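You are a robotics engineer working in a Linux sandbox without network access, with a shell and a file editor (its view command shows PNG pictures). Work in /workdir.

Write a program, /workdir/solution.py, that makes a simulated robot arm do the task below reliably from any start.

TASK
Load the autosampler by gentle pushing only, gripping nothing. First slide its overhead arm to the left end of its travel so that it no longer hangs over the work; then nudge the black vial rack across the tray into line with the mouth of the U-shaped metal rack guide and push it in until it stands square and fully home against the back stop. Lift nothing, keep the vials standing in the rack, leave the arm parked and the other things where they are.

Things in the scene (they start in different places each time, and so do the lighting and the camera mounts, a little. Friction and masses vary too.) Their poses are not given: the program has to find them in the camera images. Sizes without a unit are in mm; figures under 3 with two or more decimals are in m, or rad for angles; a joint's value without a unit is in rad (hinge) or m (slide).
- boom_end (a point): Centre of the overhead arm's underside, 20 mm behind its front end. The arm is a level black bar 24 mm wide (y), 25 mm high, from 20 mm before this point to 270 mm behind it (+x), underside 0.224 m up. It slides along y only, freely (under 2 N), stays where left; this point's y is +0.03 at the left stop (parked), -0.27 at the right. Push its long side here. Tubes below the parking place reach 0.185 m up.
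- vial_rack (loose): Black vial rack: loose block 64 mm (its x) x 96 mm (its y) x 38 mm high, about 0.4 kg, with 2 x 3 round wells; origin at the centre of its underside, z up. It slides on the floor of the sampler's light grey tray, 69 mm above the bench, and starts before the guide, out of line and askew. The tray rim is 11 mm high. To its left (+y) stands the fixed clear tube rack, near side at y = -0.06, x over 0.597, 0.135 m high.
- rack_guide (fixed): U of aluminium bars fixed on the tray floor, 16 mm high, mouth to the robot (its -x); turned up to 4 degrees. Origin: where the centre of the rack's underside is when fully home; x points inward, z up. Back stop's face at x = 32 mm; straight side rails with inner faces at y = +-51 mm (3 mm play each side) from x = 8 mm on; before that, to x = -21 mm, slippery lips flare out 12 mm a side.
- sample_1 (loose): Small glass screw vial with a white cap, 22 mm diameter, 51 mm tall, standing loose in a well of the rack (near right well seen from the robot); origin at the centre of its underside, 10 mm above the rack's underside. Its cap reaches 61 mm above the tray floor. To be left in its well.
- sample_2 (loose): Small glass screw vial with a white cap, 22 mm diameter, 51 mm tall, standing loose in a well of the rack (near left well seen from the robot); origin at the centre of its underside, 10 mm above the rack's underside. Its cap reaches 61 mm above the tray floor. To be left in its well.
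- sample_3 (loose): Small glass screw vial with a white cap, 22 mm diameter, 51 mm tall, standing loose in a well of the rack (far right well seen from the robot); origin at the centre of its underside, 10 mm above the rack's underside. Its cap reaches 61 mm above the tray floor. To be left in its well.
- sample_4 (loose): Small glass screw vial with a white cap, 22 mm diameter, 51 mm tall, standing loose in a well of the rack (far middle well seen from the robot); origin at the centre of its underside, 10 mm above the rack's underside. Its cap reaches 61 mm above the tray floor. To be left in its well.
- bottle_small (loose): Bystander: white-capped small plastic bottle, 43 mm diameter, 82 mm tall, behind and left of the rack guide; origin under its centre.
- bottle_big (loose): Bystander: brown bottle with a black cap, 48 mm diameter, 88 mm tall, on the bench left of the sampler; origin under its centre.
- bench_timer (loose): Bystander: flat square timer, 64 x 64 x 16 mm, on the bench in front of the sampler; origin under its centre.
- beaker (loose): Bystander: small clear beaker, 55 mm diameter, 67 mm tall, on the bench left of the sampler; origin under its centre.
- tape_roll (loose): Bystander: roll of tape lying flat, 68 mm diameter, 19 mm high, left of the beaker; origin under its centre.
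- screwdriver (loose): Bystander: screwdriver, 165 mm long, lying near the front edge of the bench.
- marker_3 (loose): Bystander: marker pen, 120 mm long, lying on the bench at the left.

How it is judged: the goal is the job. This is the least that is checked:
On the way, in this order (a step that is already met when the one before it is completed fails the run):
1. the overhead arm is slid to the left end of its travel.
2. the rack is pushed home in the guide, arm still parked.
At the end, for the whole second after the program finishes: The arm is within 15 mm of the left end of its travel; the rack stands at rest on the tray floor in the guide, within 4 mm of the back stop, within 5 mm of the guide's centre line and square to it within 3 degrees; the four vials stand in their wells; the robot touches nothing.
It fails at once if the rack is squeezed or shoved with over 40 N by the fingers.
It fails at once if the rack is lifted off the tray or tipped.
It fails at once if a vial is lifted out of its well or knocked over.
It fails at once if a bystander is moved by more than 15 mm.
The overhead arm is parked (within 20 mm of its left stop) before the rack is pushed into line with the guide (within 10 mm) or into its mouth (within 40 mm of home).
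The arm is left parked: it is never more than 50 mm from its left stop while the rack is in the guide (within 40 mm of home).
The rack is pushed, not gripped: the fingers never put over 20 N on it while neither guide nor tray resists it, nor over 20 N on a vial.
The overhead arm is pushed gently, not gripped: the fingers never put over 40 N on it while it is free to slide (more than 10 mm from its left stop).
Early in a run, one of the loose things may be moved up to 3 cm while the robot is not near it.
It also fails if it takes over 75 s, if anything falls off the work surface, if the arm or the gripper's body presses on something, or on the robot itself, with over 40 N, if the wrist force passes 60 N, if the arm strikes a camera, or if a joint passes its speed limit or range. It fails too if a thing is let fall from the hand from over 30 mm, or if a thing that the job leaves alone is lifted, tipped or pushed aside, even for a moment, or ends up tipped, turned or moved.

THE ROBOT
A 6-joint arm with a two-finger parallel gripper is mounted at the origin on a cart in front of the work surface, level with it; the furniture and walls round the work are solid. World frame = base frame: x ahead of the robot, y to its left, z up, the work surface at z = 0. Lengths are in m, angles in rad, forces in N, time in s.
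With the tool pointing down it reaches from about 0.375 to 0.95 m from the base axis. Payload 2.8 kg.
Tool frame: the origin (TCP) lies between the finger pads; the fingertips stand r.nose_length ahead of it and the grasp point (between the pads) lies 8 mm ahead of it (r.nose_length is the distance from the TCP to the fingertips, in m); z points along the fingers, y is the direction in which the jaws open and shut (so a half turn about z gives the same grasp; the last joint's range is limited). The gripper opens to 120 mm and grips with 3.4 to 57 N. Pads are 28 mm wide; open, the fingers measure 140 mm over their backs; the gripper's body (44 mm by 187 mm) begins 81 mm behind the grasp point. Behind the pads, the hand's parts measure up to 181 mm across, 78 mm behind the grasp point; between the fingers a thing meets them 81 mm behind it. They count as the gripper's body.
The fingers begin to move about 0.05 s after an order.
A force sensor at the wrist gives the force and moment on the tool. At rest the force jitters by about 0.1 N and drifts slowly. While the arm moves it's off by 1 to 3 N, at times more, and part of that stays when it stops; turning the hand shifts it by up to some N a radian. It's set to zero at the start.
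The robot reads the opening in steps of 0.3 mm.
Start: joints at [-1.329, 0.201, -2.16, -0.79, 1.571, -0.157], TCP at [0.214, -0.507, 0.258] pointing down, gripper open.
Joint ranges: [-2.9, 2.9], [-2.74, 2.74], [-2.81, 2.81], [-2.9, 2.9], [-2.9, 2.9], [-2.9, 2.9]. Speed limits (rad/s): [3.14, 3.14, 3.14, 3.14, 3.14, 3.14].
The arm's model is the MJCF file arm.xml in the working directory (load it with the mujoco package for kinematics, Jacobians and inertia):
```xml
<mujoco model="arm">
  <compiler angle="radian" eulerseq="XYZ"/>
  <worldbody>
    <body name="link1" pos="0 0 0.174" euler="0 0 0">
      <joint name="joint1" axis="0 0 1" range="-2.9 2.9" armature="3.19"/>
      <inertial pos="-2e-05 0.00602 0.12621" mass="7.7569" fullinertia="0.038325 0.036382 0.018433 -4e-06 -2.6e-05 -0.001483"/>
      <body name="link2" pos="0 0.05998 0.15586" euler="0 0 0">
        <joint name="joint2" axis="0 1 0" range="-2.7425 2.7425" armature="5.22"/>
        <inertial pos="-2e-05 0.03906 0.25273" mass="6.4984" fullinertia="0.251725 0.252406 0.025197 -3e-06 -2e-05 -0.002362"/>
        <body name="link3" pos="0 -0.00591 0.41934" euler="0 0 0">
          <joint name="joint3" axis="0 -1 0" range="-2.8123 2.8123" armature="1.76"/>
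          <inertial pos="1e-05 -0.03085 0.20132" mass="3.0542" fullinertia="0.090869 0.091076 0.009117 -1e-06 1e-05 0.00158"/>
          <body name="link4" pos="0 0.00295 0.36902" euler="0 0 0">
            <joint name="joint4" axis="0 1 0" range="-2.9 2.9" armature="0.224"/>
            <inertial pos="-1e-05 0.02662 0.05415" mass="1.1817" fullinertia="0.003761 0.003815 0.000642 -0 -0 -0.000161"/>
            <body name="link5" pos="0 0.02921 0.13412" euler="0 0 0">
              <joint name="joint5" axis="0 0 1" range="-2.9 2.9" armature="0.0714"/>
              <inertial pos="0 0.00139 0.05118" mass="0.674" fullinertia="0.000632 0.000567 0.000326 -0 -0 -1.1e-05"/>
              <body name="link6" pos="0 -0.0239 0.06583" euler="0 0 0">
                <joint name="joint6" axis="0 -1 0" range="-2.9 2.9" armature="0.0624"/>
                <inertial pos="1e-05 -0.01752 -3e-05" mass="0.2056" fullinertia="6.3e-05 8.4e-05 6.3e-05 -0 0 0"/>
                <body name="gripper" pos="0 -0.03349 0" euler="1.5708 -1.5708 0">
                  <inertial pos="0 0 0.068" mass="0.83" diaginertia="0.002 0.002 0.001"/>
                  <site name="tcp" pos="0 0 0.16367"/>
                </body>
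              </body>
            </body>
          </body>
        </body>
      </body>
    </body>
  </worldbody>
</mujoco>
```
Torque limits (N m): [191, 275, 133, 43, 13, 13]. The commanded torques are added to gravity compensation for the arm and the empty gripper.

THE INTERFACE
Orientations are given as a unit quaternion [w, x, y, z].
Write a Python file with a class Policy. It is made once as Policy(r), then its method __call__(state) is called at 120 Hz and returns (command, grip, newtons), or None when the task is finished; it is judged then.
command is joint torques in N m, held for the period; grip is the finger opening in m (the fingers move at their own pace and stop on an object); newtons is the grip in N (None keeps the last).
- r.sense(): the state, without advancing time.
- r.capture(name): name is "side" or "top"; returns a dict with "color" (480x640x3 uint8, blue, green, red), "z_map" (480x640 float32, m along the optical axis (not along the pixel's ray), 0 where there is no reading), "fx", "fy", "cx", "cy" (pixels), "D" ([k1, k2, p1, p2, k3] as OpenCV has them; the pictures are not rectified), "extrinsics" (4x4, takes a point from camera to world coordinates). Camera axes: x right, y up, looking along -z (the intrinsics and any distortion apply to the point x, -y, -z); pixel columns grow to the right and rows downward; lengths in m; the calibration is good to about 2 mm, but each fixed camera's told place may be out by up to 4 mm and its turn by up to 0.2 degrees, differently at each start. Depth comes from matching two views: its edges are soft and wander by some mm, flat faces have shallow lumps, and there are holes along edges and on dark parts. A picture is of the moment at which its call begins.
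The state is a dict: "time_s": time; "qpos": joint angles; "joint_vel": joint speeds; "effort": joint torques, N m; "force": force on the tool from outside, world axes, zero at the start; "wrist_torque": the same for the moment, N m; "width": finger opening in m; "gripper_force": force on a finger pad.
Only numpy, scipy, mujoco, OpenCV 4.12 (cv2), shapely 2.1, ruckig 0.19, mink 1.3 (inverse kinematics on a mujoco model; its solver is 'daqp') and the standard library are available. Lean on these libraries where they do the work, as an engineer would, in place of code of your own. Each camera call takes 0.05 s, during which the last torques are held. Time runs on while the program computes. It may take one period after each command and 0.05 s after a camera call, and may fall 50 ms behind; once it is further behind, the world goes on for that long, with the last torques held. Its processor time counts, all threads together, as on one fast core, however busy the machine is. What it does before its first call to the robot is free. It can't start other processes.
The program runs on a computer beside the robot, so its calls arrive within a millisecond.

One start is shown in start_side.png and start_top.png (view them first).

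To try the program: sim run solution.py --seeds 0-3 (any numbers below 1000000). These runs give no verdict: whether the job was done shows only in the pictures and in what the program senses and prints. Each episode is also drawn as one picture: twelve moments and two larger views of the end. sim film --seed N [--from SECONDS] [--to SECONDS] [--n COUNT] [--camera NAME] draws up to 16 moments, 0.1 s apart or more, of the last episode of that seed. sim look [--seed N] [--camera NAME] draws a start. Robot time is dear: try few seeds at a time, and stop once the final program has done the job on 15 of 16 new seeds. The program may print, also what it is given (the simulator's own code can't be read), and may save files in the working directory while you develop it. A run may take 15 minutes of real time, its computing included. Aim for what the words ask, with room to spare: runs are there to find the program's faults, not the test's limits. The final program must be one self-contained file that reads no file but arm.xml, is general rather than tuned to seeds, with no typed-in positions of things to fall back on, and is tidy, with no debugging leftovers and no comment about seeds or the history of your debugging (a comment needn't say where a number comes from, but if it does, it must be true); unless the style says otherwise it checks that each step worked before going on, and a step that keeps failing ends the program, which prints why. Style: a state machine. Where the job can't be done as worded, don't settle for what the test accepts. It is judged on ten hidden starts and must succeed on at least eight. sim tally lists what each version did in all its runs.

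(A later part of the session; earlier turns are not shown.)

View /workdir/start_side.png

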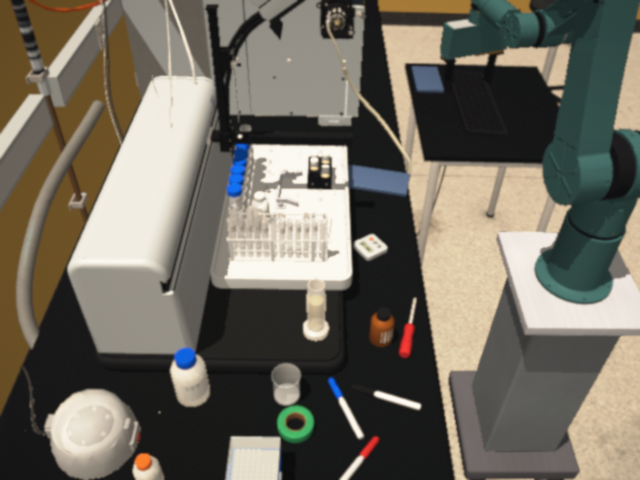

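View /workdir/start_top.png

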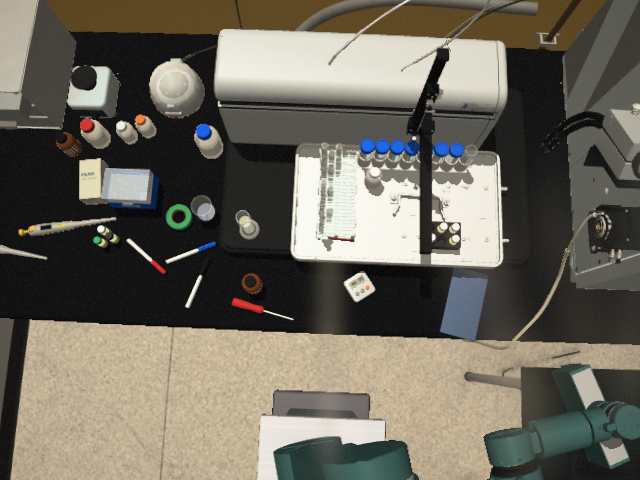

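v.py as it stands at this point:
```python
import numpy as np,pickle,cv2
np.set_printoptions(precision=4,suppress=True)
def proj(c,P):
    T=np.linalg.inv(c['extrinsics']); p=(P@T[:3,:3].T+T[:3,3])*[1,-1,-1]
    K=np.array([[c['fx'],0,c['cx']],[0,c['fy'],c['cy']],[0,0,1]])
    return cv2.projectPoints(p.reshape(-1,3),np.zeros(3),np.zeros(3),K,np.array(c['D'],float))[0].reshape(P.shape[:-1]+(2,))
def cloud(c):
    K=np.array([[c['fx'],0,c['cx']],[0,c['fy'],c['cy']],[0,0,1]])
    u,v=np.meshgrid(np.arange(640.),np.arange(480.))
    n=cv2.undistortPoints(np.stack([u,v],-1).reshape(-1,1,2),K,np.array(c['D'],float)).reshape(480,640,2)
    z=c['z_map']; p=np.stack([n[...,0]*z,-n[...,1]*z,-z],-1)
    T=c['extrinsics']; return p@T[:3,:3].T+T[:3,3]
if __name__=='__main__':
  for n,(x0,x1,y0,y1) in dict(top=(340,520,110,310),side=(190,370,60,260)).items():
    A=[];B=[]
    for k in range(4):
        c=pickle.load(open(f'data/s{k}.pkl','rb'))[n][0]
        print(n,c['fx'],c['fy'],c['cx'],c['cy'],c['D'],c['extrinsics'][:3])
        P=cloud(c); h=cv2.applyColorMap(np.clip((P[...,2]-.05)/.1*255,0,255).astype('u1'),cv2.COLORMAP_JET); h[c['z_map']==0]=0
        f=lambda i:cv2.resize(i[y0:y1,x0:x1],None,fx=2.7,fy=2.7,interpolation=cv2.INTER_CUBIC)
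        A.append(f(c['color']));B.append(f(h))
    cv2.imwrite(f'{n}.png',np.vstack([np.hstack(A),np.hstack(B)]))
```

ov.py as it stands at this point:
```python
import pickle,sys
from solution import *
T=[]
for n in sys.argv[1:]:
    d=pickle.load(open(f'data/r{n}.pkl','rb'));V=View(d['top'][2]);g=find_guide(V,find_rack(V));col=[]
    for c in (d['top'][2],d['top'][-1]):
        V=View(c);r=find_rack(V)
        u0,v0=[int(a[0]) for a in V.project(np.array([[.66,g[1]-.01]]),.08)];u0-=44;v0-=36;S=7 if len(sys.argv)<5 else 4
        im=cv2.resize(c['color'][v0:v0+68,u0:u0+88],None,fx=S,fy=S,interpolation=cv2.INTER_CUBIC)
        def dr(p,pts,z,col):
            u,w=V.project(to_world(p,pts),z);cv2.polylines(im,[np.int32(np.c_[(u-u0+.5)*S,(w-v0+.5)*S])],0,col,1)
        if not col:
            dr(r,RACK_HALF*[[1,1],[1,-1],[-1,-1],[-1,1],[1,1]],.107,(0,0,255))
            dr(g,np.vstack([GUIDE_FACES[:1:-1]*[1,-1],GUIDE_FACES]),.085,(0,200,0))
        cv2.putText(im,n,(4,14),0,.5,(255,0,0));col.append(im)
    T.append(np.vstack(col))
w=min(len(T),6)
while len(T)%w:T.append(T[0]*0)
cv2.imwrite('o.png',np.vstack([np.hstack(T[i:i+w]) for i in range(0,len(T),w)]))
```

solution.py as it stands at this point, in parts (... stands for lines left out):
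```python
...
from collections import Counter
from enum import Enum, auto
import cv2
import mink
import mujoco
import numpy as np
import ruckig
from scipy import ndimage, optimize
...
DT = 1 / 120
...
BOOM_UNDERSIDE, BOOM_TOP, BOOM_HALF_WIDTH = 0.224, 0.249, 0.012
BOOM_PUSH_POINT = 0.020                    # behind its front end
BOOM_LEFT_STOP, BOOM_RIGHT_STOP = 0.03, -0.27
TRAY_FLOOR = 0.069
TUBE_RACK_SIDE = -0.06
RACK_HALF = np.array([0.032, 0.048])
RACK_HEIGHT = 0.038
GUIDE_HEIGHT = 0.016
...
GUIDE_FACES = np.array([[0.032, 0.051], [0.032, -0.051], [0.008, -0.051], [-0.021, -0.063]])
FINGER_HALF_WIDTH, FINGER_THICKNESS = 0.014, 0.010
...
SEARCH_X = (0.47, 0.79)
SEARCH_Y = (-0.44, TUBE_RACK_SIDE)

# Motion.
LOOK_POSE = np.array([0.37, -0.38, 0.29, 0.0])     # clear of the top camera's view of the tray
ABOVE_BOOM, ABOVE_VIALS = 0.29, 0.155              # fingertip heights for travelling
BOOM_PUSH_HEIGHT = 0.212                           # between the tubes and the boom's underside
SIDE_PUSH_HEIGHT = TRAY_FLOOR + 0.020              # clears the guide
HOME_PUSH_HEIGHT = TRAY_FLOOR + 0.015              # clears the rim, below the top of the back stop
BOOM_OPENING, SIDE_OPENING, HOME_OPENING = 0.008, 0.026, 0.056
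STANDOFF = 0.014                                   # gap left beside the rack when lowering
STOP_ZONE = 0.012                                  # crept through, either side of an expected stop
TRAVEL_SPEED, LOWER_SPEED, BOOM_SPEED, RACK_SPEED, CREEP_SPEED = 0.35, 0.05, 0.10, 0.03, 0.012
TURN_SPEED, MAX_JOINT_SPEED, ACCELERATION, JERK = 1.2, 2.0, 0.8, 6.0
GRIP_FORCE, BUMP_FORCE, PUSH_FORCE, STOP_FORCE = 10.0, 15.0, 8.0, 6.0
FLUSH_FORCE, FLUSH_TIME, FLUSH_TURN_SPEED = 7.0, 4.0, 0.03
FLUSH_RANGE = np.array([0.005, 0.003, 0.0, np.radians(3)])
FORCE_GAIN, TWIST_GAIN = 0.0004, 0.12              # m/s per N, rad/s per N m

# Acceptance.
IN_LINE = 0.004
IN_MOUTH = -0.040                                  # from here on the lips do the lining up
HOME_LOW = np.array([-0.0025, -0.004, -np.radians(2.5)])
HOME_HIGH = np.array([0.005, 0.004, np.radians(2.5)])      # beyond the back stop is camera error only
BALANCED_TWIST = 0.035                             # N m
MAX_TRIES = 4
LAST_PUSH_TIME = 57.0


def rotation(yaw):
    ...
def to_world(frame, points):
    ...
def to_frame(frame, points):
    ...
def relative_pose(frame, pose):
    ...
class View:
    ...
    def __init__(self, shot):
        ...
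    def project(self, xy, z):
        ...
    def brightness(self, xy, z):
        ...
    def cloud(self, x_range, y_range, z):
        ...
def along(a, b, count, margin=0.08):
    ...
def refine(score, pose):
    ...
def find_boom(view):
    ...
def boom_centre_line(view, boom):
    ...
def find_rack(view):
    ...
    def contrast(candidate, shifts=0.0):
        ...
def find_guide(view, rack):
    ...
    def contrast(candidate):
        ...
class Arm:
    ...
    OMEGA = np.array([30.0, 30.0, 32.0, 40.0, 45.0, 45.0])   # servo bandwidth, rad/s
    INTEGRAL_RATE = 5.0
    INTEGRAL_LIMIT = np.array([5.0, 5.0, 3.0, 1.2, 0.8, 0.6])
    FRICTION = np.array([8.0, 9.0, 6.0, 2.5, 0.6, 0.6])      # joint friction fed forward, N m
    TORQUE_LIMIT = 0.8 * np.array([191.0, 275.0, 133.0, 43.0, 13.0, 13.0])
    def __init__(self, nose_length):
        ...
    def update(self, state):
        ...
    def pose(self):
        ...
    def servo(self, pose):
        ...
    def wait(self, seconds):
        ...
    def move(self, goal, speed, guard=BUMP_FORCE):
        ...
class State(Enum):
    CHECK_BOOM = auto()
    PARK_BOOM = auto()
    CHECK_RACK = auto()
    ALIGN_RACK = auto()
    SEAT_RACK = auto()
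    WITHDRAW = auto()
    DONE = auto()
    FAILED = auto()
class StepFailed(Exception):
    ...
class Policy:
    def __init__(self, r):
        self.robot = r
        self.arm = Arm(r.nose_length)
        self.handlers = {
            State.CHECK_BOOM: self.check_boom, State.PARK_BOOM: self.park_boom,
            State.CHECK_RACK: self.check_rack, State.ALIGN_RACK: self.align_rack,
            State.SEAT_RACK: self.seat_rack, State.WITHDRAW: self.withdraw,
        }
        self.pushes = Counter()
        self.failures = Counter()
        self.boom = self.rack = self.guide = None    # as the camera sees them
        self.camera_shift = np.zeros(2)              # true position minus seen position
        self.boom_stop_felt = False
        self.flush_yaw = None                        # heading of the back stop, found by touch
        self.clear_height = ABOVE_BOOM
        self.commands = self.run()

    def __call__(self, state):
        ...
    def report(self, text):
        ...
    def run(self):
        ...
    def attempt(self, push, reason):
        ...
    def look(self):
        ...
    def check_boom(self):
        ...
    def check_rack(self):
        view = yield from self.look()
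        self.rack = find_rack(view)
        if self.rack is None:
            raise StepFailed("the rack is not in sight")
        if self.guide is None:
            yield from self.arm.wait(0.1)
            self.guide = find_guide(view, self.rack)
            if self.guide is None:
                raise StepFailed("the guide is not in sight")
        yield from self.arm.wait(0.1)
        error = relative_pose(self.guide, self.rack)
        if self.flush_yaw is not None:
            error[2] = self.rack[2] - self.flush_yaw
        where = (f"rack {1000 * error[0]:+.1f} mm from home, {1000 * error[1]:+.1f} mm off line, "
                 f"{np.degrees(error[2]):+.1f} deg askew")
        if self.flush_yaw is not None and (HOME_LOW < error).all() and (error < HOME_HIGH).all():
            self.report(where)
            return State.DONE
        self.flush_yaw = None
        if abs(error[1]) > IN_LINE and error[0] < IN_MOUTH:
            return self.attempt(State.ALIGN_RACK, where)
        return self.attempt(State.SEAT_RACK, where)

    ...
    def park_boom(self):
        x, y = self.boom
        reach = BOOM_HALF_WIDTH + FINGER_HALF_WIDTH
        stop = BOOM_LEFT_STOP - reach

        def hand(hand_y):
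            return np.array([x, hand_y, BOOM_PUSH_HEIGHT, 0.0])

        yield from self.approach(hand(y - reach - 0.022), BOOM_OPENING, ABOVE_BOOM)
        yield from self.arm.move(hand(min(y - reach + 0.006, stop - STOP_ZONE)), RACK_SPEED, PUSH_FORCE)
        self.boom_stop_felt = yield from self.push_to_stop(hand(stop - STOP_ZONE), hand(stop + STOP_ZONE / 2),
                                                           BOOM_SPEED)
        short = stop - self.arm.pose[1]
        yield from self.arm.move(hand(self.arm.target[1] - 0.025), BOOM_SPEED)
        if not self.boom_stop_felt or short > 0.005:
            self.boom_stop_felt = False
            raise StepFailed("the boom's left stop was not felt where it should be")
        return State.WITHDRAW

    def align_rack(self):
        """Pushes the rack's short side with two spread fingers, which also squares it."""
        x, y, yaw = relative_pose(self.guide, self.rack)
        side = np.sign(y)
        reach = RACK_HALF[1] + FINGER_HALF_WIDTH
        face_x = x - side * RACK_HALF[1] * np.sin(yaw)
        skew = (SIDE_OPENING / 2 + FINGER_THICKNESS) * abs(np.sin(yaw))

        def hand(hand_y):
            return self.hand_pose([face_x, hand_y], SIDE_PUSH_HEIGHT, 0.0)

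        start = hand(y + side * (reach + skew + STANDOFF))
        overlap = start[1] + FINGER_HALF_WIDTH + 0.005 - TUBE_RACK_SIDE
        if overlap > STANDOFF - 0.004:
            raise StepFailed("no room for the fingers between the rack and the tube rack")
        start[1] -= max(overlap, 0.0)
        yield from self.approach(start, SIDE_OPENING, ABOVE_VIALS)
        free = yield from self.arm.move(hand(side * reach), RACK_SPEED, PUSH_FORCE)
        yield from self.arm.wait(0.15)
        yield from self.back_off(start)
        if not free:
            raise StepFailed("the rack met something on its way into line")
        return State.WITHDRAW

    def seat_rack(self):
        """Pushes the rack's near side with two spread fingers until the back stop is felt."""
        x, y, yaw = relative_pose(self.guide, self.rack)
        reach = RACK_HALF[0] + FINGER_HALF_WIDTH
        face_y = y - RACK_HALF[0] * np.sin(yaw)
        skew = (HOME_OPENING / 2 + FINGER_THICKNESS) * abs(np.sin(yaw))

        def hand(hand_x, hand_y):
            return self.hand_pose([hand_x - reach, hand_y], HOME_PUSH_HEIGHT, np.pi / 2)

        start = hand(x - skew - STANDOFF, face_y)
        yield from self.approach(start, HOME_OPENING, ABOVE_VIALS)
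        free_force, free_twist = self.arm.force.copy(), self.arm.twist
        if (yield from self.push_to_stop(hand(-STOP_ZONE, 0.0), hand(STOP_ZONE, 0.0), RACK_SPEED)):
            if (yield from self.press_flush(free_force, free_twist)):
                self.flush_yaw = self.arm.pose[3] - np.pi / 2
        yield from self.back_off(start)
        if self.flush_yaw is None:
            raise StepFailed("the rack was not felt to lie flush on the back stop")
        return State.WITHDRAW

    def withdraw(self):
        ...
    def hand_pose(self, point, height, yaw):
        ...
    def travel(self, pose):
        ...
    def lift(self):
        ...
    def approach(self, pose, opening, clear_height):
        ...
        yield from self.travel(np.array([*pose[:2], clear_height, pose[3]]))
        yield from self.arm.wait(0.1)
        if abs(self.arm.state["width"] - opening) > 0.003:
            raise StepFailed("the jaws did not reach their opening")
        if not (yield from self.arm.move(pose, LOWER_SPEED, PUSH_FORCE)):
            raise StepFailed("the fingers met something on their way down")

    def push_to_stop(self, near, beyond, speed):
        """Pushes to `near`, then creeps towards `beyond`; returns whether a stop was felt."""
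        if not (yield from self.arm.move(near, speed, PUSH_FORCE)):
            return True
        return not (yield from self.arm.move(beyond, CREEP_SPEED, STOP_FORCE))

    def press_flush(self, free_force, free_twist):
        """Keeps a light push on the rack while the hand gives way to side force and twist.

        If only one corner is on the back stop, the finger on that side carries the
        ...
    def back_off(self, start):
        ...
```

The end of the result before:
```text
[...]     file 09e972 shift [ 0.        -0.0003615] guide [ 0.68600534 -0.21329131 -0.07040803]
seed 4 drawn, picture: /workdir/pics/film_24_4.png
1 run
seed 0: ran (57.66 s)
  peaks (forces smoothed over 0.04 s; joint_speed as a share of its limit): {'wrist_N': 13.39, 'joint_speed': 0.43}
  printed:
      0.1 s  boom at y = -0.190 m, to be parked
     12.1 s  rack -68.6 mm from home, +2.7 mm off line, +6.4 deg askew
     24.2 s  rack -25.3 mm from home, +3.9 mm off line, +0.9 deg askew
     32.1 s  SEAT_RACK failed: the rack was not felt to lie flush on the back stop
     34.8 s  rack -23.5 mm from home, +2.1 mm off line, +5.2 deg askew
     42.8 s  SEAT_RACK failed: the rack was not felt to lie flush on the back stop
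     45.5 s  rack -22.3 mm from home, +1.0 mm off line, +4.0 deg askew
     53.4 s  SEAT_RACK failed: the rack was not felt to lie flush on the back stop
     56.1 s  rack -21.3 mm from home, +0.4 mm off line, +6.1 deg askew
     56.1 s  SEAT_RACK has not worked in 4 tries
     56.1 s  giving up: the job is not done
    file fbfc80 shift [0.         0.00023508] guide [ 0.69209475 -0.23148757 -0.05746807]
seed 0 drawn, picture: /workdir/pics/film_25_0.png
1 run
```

```bash
cd /workdir; python -c "
from v import *
L=pickle.load(open('data/rfbfc80.pkl','rb'))['log']
np.set_printoptions(linewidth=200,precision=2)
for l in L[::12]:
  if l[3]<.087 and l[0]<33: print('%.2f'%l[0],l[1:4]*1000,'%.2f'%np.degrees(l[4]),(l[1:5]-l[5:9])*1000,l[9:])"; python ov.py fbfc80 09e972
```

View /workdir/o.png

```text
15.55 [ 565.7  -225.04   85.38] 88.24 [ 0.22 -0.29  0.55  0.64] [-1.56 -0.99 -1.06  0.    0.03]
15.65 [ 566.02 -225.18   84.84] 88.25 [ 0.53 -0.43  0.84  0.68] [-0.86 -0.83 -0.34  0.    0.02]
15.75 [ 566.06 -224.93   84.45] 88.08 [-0.38 -0.14  0.45 -2.23] [-1.66 -0.94 -0.4   0.    0.  ]
15.85 [ 569.07 -224.4    84.28] 88.12 [-0.3   0.53  0.28 -1.57] [-1.56 -0.05 -0.03  0.    0.02]
15.95 [ 571.78 -224.65   83.98] 88.15 [-0.58  0.41 -0.02 -0.94] [-1.58  0.15 -0.59  0.    0.01]
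16.05 [ 574.8  -224.95   83.97] 88.19 [-0.56  0.26 -0.03 -0.25] [-2.75 -0.08 -0.93  0.55  0.05]
16.15 [ 577.92 -225.22   84.09] 88.20 [-0.43  0.13  0.09 -0.16] [-2.49  0.12 -1.59  0.52  0.06]
16.25 [ 581.   -225.45   84.13] 88.20 [-0.35  0.04  0.13 -0.1 ] [-2.54 -0.1  -1.25  0.53  0.06]
16.35 [ 583.94 -225.75   84.17] 88.19 [-0.41 -0.12  0.17 -0.37] [-3.11 -0.39 -1.18  0.68  0.04]
16.45 [ 586.95 -225.89   84.17] 88.19 [-0.39 -0.12  0.17 -0.26] [-3.13 -0.5  -1.42  0.68  0.02]
16.55 [ 589.95 -226.02   84.17] 88.20 [-0.39 -0.12  0.17 -0.12] [-3.15  0.05 -1.24  0.68  0.03]
16.65 [ 592.96 -226.14   84.17] 88.20 [-0.38 -0.1   0.17 -0.05] [-3.06 -0.22 -1.2   0.67  0.02]
16.75 [ 595.96 -226.3    84.18] 88.21 [-0.38 -0.12  0.18 -0.04] [-3.21 -0.04 -1.28  0.67  0.03]
16.85 [ 598.96 -226.41   84.18] 88.21 [-0.37 -0.09  0.18  0.01] [-2.9  -0.22 -0.92  0.67  0.03]
16.95 [ 601.95 -226.55   84.18] 88.21 [-0.38 -0.09  0.18 -0.02] [-2.9  -0.71 -1.39  0.67  0.02]
17.05 [ 604.95 -226.71   84.18] 88.21 [-0.38 -0.11  0.18 -0.02] [-2.72 -0.54 -1.03  0.66  0.03]
17.15 [ 607.6  -227.59   84.22] 88.16 [-0.72 -0.85  0.22 -0.79] [-5.11 -2.28 -0.29  1.51 -0.03]
17.25 [ 610.1  -228.53   84.18] 88.13 [-1.22 -1.65  0.18 -1.42] [-7.35 -4.69  0.14  2.54 -0.11]
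17.35 [ 613.1  -227.82   84.24] 88.19 [-0.21 -0.82  0.24 -0.  ] [-3.39 -3.12 -0.72  1.31 -0.06]
17.45 [ 613.37 -226.99   84.35] 88.24 [-0.15  0.08  0.35  1.64] [-3.35 -1.   -0.08  0.8   0.01]
17.55 [ 613.42 -227.03   84.35] 88.24 [-0.29  0.08  0.35  1.93] [-3.76 -1.08 -0.97  1.12  0.01]
17.65 [ 613.54 -227.1    84.36] 88.24 [-0.33  0.06  0.36  2.04] [-3.72 -1.43 -2.33  0.98  0.01]
17.75 [ 613.8  -227.17   84.51] 88.25 [-0.24  0.02  0.51  2.16] [-3.61 -1.04 -2.37  0.9   0.  ]
17.85 [ 614.04 -227.24   84.68] 88.25 [-0.17 -0.01  0.68  2.23] [-3.55 -0.61 -2.01  0.83  0.01]
17.95 [ 614.07 -227.24   84.68] 88.22 [-0.32  0.01  0.68  1.61] [-3.66 -0.4  -1.25  0.94  0.02]
18.05 [ 614.21 -227.3    84.69] 88.22 [-0.34 -0.04  0.69  1.57] [-3.72 -0.54 -0.4   1.06  0.02]
18.15 [ 614.45 -227.42   84.67] 88.22 [-0.27 -0.15  0.67  1.53] [-3.68 -0.52  0.26  1.13  0.02]
18.25 [ 614.61 -227.51   84.68] 88.22 [-0.28 -0.22  0.68  1.45] [-4.08 -0.6   0.29  1.13  0.02]
18.35 [ 614.78 -227.58   84.68] 88.22 [-0.27 -0.28  0.68  1.39] [-3.77 -0.65 -0.29  1.08  0.01]
18.45 [ 614.94 -227.67   84.67] 88.22 [-0.28 -0.35  0.67  1.37] [-3.84 -0.8  -0.61  1.02  0.01]
18.55 [ 615.04 -227.71   84.68] 88.22 [-0.35 -0.37  0.68  1.4 ] [-3.77 -0.41  0.38  1.14  0.02]
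18.65 [ 615.16 -227.79   84.67] 88.22 [-0.39 -0.43  0.67  1.33] [-3.76 -0.32  0.07  1.13  0.02]
18.75 [ 615.3  -227.85   84.68] 88.22 [-0.41 -0.49  0.68  1.27] [-3.86 -0.47  0.36  1.14  0.01]
18.85 [ 615.45 -227.91   84.68] 88.22 [-0.43 -0.54  0.68  1.17] [-3.82 -0.53  0.45  1.13  0.03]
18.95 [ 615.6  -228.     84.67] 88.22 [-0.44 -0.62  0.67  1.05] [-3.72 -0.42  0.36  1.13  0.02]
19.05 [ 615.74 -228.07   84.67] 88.22 [-0.47 -0.67  0.67  0.94] [-3.51 -0.66  0.6   1.14  0.02]
19.15 [ 615.9  -228.15   84.68] 88.22 [-0.47 -0.73  0.68  0.83] [-3.49 -0.48  0.58  1.14  0.03]
19.25 [ 616.03 -228.21   84.67] 88.22 [-0.51 -0.78  0.67  0.69] [-3.78 -0.26  0.61  1.13  0.02]
19.35 [ 616.16 -228.28   84.67] 88.22 [-0.55 -0.85  0.67  0.59] [-3.78 -0.4   0.29  1.1   0.02]
19.45 [ 616.3  -228.35   84.68] 88.22 [-0.57 -0.91  0.68  0.5 ] [-4.01 -0.32  0.48  1.11  0.03]
19.55 [ 616.44 -228.42   84.68] 88.22 [-0.6  -0.97  0.68  0.38] [-3.81 -0.4   0.17  1.11  0.01]
19.65 [ 616.6  -228.46   84.68] 88.20 [-0.61 -1.    0.68 -0.08] [-4.05 -0.98  0.7   1.27  0.01]
19.75 [ 616.72 -228.46   84.67] 88.16 [-0.63 -0.97  0.67 -0.63] [-4.29 -1.01  0.56  1.33 -0.01]
19.85 [ 616.9  -228.5    84.68] 88.13 [-0.61 -0.99  0.68 -1.03] [-4.32 -1.08  0.18  1.3  -0.01]
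19.95 [ 617.   -228.56   84.67] 88.14 [-0.65 -1.02  0.67 -0.82] [-4.78 -0.94  0.58  1.54  0.02]
20.05 [ 617.05 -228.6    84.67] 88.16 [-0.74 -1.03  0.67 -0.99] [-5.72 -0.58  0.91  2.    0.08]
20.15 [ 617.08 -228.66   84.68] 88.17 [-0.82 -1.08  0.68 -1.93] [-6.11 -0.5   1.89  2.42  0.14]
20.25 [ 617.11 -228.68   84.67] 88.19 [-0.91 -1.1   0.67 -3.44] [-7.32  0.1   2.51  2.89  0.19]
20.35 [ 617.14 -228.74   84.68] 88.22 [-0.98 -1.16  0.68 -5.15] [-7.29 -0.11  2.25  2.84  0.17]
20.45 [ 617.27 -228.95   84.69] 88.39 [-0.96 -1.35  0.69 -3.99] [-6.53 -0.78  1.66  2.52  0.13]
20.55 [ 617.32 -229.03   84.69] 88.47 [-0.97 -1.4   0.69 -3.6 ] [-5.92 -1.28  1.35  2.19  0.05]
20.65 [ 617.33 -229.04   84.7 ] 88.48 [-0.96 -1.36  0.7  -3.86] [-5.52 -1.2   1.34  2.08  0.05]
20.75 [ 617.34 -229.07   84.7 ] 88.51 [-0.95 -1.35  0.7  -3.76] [-5.09 -1.67  0.91  1.87  0.01]
20.85 [ 617.35 -229.09   84.7 ] 88.52 [-0.94 -1.3   0.7  -3.67] [-4.98 -1.86  0.68  1.68 -0.01]
20.95 [ 617.35 -229.1    84.69] 88.53 [-0.94 -1.25  0.69 -3.51] [-4.88 -1.47  0.74  1.73  0.01]
21.05 [ 617.37 -229.17   84.68] 88.63 [-0.34 -1.35  0.68 -1.57] [-3.75 -2.33 -0.56  1.11 -0.1 ]
21.15 [ 614.61 -226.45   83.09] 88.94 [ 0.92  1.14 -0.91  4.52] [-0.59  0.7  -0.3   0.    0.01]
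21.25 [ 609.62 -227.33   83.63] 88.75 [ 0.91 -0.04 -0.37  2.06] [-0.87 -1.11  0.11  0.    0.  ]
21.35 [ 604.71 -226.26   83.08] 88.69 [-0.1   0.81 -0.92  1.72] [-2.15 -0.08 -0.68  0.    0.02]
21.45 [ 605.05 -226.98   84.19] 88.65 [0.74 0.05 0.19 1.08] [-0.82 -0.4   0.31  0.    0.01]
21.55 [ 604.41 -226.81   84.53] 88.64 [ 0.1   0.23 -1.05  0.89] [-2.49  0.16 -1.58  0.    0.02]
27.25 [ 611.45 -224.42   85.35] 88.17 [ 0.16 -0.28  0.51 -0.65] [-1.26 -0.68 -1.15  0.    0.02]
27.35 [ 611.79 -224.57   84.89] 88.17 [ 0.5  -0.43  0.89 -0.6 ] [-1.32 -0.42 -0.46  0.    0.01]
27.45 [ 611.84 -224.47   84.46] 88.19 [-0.4  -0.19  0.46 -0.33] [-2.11 -0.76  0.15  0.    0.01]
27.55 [ 614.85 -224.     84.23] 88.34 [-0.29  0.68  0.23  2.31] [-1.48  0.27 -0.51  0.    0.01]
27.65 [ 617.41 -224.88   83.97] 88.39 [-0.7   0.21 -0.03  3.21] [-6.72  0.5   5.43  2.85  0.22]
27.75 [ 617.62 -225.62   83.94] 88.42 [-1.21 -0.42 -0.06  1.98] [-10.45  -0.06   6.14   4.29   0.33]
27.85 [ 617.63 -225.63   83.95] 88.43 [-1.23 -0.4  -0.05 -0.81] [-10.89  -0.26   6.33   4.45   0.33]
27.95 [ 617.68 -225.65   83.97] 88.53 [-1.21 -0.39 -0.03 -2.18] [-9.55 -1.04  5.63  3.97  0.28]
28.05 [ 617.8  -225.7    83.99] 88.74 [-1.17 -0.39 -0.01 -1.44] [-9.12 -0.84  4.23  3.68  0.27]
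28.15 [ 617.92 -225.76   84.  ] 88.93 [-1.15 -0.4   0.   -1.  ] [-8.42 -0.84  2.5   3.51  0.25]
28.25 [ 618.02 -225.82   84.01] 89.11 [-1.15 -0.43  0.01 -0.85] [-8.36 -0.9   1.67  3.36  0.24]
28.35 [ 618.07 -225.9    84.02] 89.23 [-1.2  -0.47  0.02 -1.13] [-8.06 -1.2   1.08  3.17  0.16]
28.45 [ 618.14 -226.02   84.03] 89.33 [-1.21 -0.53  0.03 -1.03] [-7.64 -1.34  0.07  2.94  0.13]
28.55 [ 618.22 -226.15   84.07] 89.42 [-1.23 -0.59  0.07 -0.86] [-7.22 -1.65 -0.88  2.9   0.12]
28.65 [ 618.33 -226.27   84.15] 89.52 [-1.21 -0.63  0.15 -0.57] [-7.08 -1.97 -0.95  2.96  0.13]
28.75 [ 618.41 -226.38   84.2 ] 89.60 [-1.22 -0.66  0.2  -0.5 ] [-7.76 -1.81 -1.27  3.02  0.13]
28.85 [ 618.5  -226.49   84.28] 89.68 [-1.22 -0.69  0.28 -0.48] [-7.37 -1.8  -1.45  3.01  0.13]
28.95 [ 618.58 -226.58   84.33] 89.76 [-1.23 -0.7   0.33 -0.39] [-7.46 -1.92 -1.62  3.03  0.11]
29.05 [ 618.66 -226.7    84.4 ] 89.84 [-1.23 -0.74  0.4  -0.34] [-8.01 -1.91 -1.7   3.08  0.13]
29.15 [ 618.74 -226.79   84.46] 89.91 [-1.22 -0.73  0.46 -0.29] [-7.65 -2.43 -1.94  3.11  0.12]
29.25 [ 618.82 -226.91   84.52] 89.99 [-1.21 -0.74  0.52 -0.12] [-8.47 -2.08 -1.79  3.25  0.12]
29.35 [ 618.84 -227.01   84.31] 90.08 [-1.25 -0.74  0.31 -0.08] [-8.34 -2.31 -0.7   3.44  0.13]
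29.45 [ 618.91 -227.11   84.32] 90.15 [-1.23 -0.73  0.32 -0.1 ] [-8.65 -2.51 -1.27  3.43  0.12]
29.55 [ 618.98 -227.2    84.37] 90.23 [-1.2  -0.71  0.37 -0.02] [-8.48 -2.79 -1.55  3.41  0.1 ]
29.65 [ 618.95 -227.22   84.32] 90.24 [-1.28 -0.6   0.32 -0.56] [-7.89 -2.93 -1.37  3.18  0.05]
29.75 [ 618.95 -227.26   84.26] 90.27 [-1.3  -0.51  0.26 -0.48] [-7.89 -2.71 -0.87  3.25  0.05]
29.85 [ 619.01 -227.31   84.28] 90.33 [-1.28 -0.45  0.28 -0.01] [-7.78 -2.79 -1.11  3.21  0.04]
29.95 [ 619.05 -227.38   84.27] 90.38 [-1.26 -0.39  0.27  0.44] [-8.36 -3.16 -1.05  3.32  0.06]
30.05 [ 619.12 -227.47   84.28] 90.45 [-1.22 -0.35  0.28  0.92] [-8.32 -2.99 -0.89  3.41  0.06]
30.15 [ 619.18 -227.55   84.3 ] 90.51 [-1.18 -0.29  0.3   1.24] [-8.78 -3.62 -0.53  3.53  0.08]
30.25 [ 619.22 -227.65   84.27] 90.57 [-1.19 -0.26  0.27  1.3 ] [-8.46 -1.96 -0.98  3.39  0.11]
30.35 [ 619.28 -227.76   84.27] 90.64 [-1.18 -0.29  0.27  1.12] [-8.19 -1.45 -1.08  3.41  0.15]
30.45 [ 619.32 -227.84   84.24] 90.70 [-1.21 -0.3   0.24  0.64] [-8.09 -1.68 -0.68  3.32  0.12]
30.55 [ 619.35 -227.92   84.22] 90.76 [-1.24 -0.3   0.22  0.39] [-8.06 -2.2  -0.64  3.3   0.11]
30.65 [ 619.41 -228.01   84.23] 90.83 [-1.24 -0.3   0.23  0.38] [-7.85 -1.81 -0.49  3.31  0.1 ]
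30.75 [ 619.46 -228.08   84.23] 90.89 [-1.24 -0.29  0.23  0.34] [-8.23 -1.98 -0.41  3.28  0.1 ]
30.85 [ 619.52 -228.16   84.24] 90.95 [-1.24 -0.28  0.24  0.39] [-7.86 -2.13 -0.46  3.32  0.1 ]
30.95 [ 619.59 -228.26   84.24] 91.02 [-1.22 -0.28  0.24  0.57] [-8.21 -1.85 -0.16  3.26  0.12]
31.05 [ 619.67 -228.39   84.25] 91.11 [-1.2  -0.32  0.25  0.68] [-8.43 -1.56 -0.66  3.4   0.14]
31.15 [ 619.74 -228.5    84.26] 91.19 [-1.19 -0.36  0.26  0.53] [-8.22 -1.92 -0.46  3.38  0.13]
31.25 [ 619.8  -228.57   84.27] 91.24 [-1.2  -0.38  0.27  0.64] [-7.97 -1.99 -1.15  3.36  0.16]
31.35 [ 619.81 -228.58   84.29] 91.24 [-1.26 -0.39  0.29  0.64] [-8.2  -1.91 -0.92  3.39  0.15]
31.45 [ 619.8  -228.58   84.28] 91.24 [-1.34 -0.39  0.28  0.64] [-8.01 -2.08 -0.66  3.39  0.15]
31.55 [ 619.81 -228.57   84.28] 91.25 [-1.41 -0.38  0.28  0.66] [-8.1  -2.12 -0.63  3.39  0.15]
31.65 [ 619.83 -228.58   84.29] 91.25 [-1.46 -0.39  0.29  0.76] [-8.8  -1.95 -0.67  3.71  0.17]
31.75 [ 619.85 -228.6    84.3 ] 91.27 [-1.28 -0.48  0.3   1.97] [-9.45 -1.34 -0.61  3.96  0.21]
31.85 [ 619.04 -227.75   83.89] 90.43 [ 0.85 -0.82 -0.11  2.74] [-1.3  -0.89 -0.15  0.07  0.02]
31.95 [ 613.78 -225.03   82.82] 89.04 [ 0.14  0.06 -1.18  2.26] [-2.45  0.12 -0.91  0.    0.01]
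32.05 [ 611.69 -224.31   83.84] 88.23 [ 0.34 -0.15 -0.16  0.1 ] [-1.61 -0.07  0.29  0.    0.01]
32.15 [ 611.17 -224.25   83.36] 88.18 [-0.12 -0.11 -0.84 -0.4 ] [-1.35 -0.6  -0.52  0.    0.01]
```

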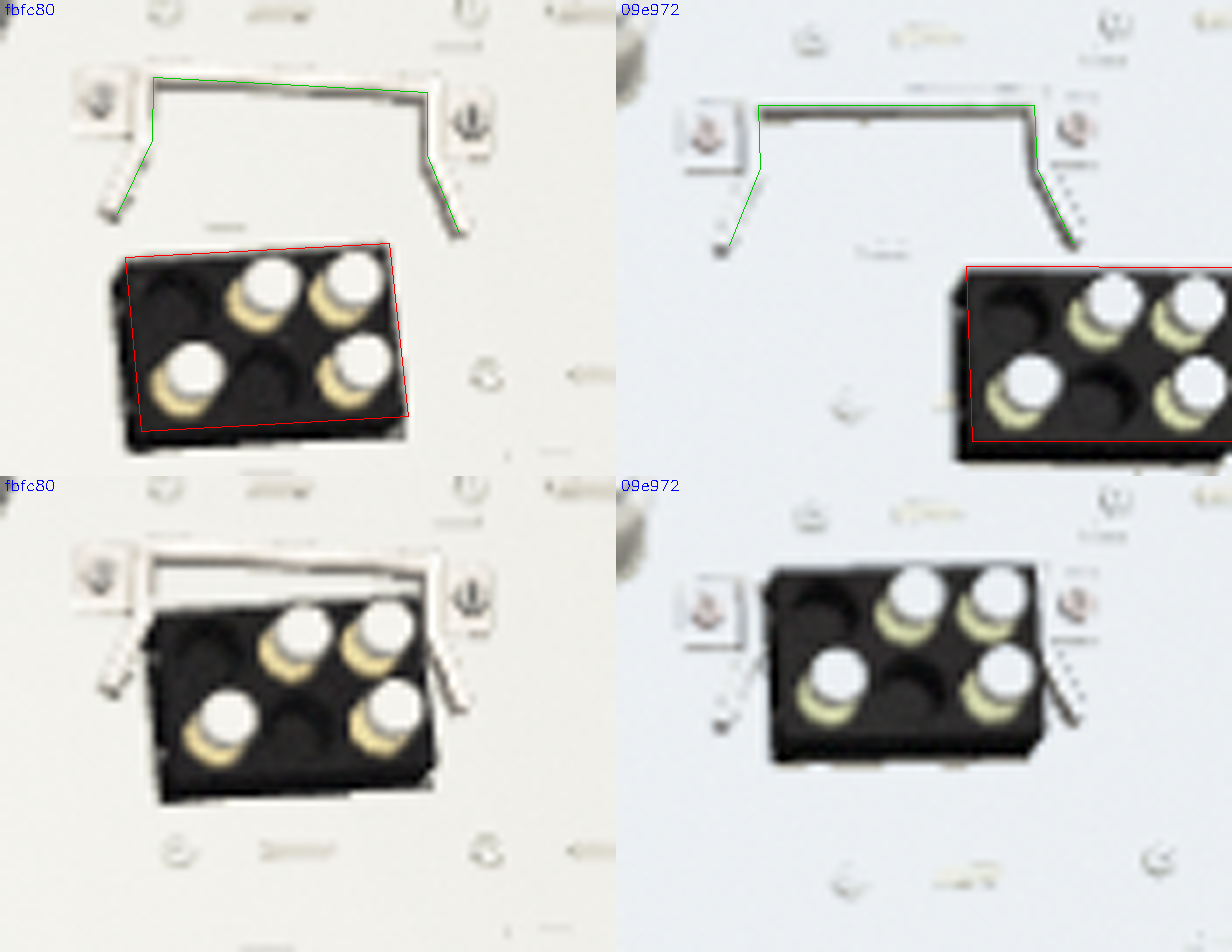

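```bash
cd /workdir; python - <<'E'
s=open('solution.py').read()
def R(a,b):
    global s
    assert s.count(a)==1,a
    s=s.replace(a,b)
R("TRAY_FLOOR + 0.020 ","TRAY_FLOOR + 0.022 ")
R('''IN_LINE = 0.004
IN_MOUTH = -0.040                                  # from here on the lips do the lining up
''','''IN_LINE = 0.003
IN_RAILS = -0.018                                  # from here on the rails hold the rack in line
''')
R('''STOP_ZONE = 0.012 ''','''CENTRED_BY = -0.036                                # before the rack's corners can catch on the rail ends
STOP_ZONE = 0.012 ''')
R('''        self.flush_yaw = None                        #''','''        self.seating_failed = False
        self.flush_yaw = None                        #''')
R("if abs(error[1]) > IN_LINE and error[0] < IN_MOUTH:","if error[0] < IN_RAILS and (abs(error[1]) > IN_LINE or self.seating_failed):")
R('''        side = np.sign(y)
''','''        self.seating_failed = False
        side = np.copysign(1.0, y)
''')
R('''        if (yield from self.push_to_stop(hand(-STOP_ZONE, 0.0), hand(STOP_ZONE, 0.0), RACK_SPEED)):
''','''        route = [hand(at, 0.0) for at in (CENTRED_BY, -STOP_ZONE) if at > x]
        if (yield from self.push_to_stop(route, hand(STOP_ZONE, 0.0), RACK_SPEED)):
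''')
R('''        if self.flush_yaw is None:
            raise''','''        self.seating_failed = self.flush_yaw is None
        if self.seating_failed:
            raise''')
R('''    def push_to_stop(self, near, beyond, speed):
        """Pushes to `near`, then creeps towards `beyond`; returns whether a stop was felt."""
        if not (yield from self.arm.move(near, speed, PUSH_FORCE)):
            return True
''','''    def push_to_stop(self, route, beyond, speed):
        """Pushes along `route`, then creeps towards `beyond`; True if only the creep met a stop."""
        for pose in route:
            if not (yield from self.arm.move(pose, speed, PUSH_FORCE)):
                return False
''')
R('''        self.boom_stop_felt = yield from self.push_to_stop(hand(stop - STOP_ZONE), hand(stop + STOP_ZONE / 2),
                                                           BOOM_SPEED)
        short = stop - self.arm.pose[1]
''','''        felt = yield from self.push_to_stop([hand(stop - STOP_ZONE)], hand(stop + STOP_ZONE / 2), BOOM_SPEED)
        self.boom_stop_felt = felt and abs(stop - self.arm.pose[1]) < 0.005
''')
R('''        if not self.boom_stop_felt or short > 0.005:
            self.boom_stop_felt = False
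''','''        if not self.boom_stop_felt:
''')
open('solution.py','w').write(s)
E
cat solution.py dev_tail.py > inj2.py; cat >> inj2.py <<'E'
_h=_P.hand_pose
def hp(s,point,height,yaw):
    return _h(s,np.array(point)+[0.006,0],height,yaw+np.radians(1.5))
_P.hand_pose=hp
_f=find_rack; _n=[0]
def find_rack(v):
    _n[0]+=1; p=_f(v)
    if _n[0]==1:
        g=find_guide(v,p); e=relative_pose(g,p); p[:2]=to_world(g,[e[0],0.002*np.sign(e[1])])
    return p
E
sim run inj2.py --seeds 0; sim run inj2.py --seeds 2
```

```text
seed 0: ran (41.39 s)
  peaks (forces smoothed over 0.04 s; joint_speed as a share of its limit): {'wrist_N': 15.65, 'joint_speed': 0.55}
  printed:
      0.1 s  boom at y = -0.190 m, to be parked
     12.1 s  rack -69.1 mm from home, +1.9 mm off line, +6.4 deg askew
     18.1 s  SEAT_RACK failed: the rack was not felt to lie flush on the back stop
     20.9 s  rack -26.2 mm from home, +4.3 mm off line, +0.5 deg askew
     28.7 s  rack -26.2 mm from home, -0.8 mm off line, +0.5 deg askew
     39.9 s  rack +0.8 mm from home, -0.6 mm off line, +0.3 deg askew
     39.9 s  done: boom parked, rack home
    file eaab5d shift [0.         0.00019207] guide [ 0.6921465  -0.23147355 -0.05872991]
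seed 0 drawn, picture: /workdir/pics/film_26_0.png
1 run
seed 2: ran (40.03 s)
  peaks (forces smoothed over 0.04 s; joint_speed as a share of its limit): {'wrist_N': 8.27, 'joint_speed': 0.5}
  printed:
      0.1 s  boom at y = -0.144 m, to be parked
     11.7 s  rack -66.7 mm from home, -2.1 mm off line, -3.5 deg askew
     17.3 s  SEAT_RACK failed: the rack was not felt to lie flush on the back stop
     20.0 s  rack -31.0 mm from home, -7.1 mm off line, +3.0 deg askew
     27.7 s  rack -31.0 mm from home, -1.5 mm off line, +3.0 deg askew
     38.5 s  rack +0.7 mm from home, +1.0 mm off line, +1.1 deg askew
     38.5 s  done: boom parked, rack home
    file 58d97d shift [ 0.         -0.00077295] guide [ 0.69110155 -0.22888481 -0.05433274]
seed 2 drawn, picture: /workdir/pics/film_27_2.png
1 run
```

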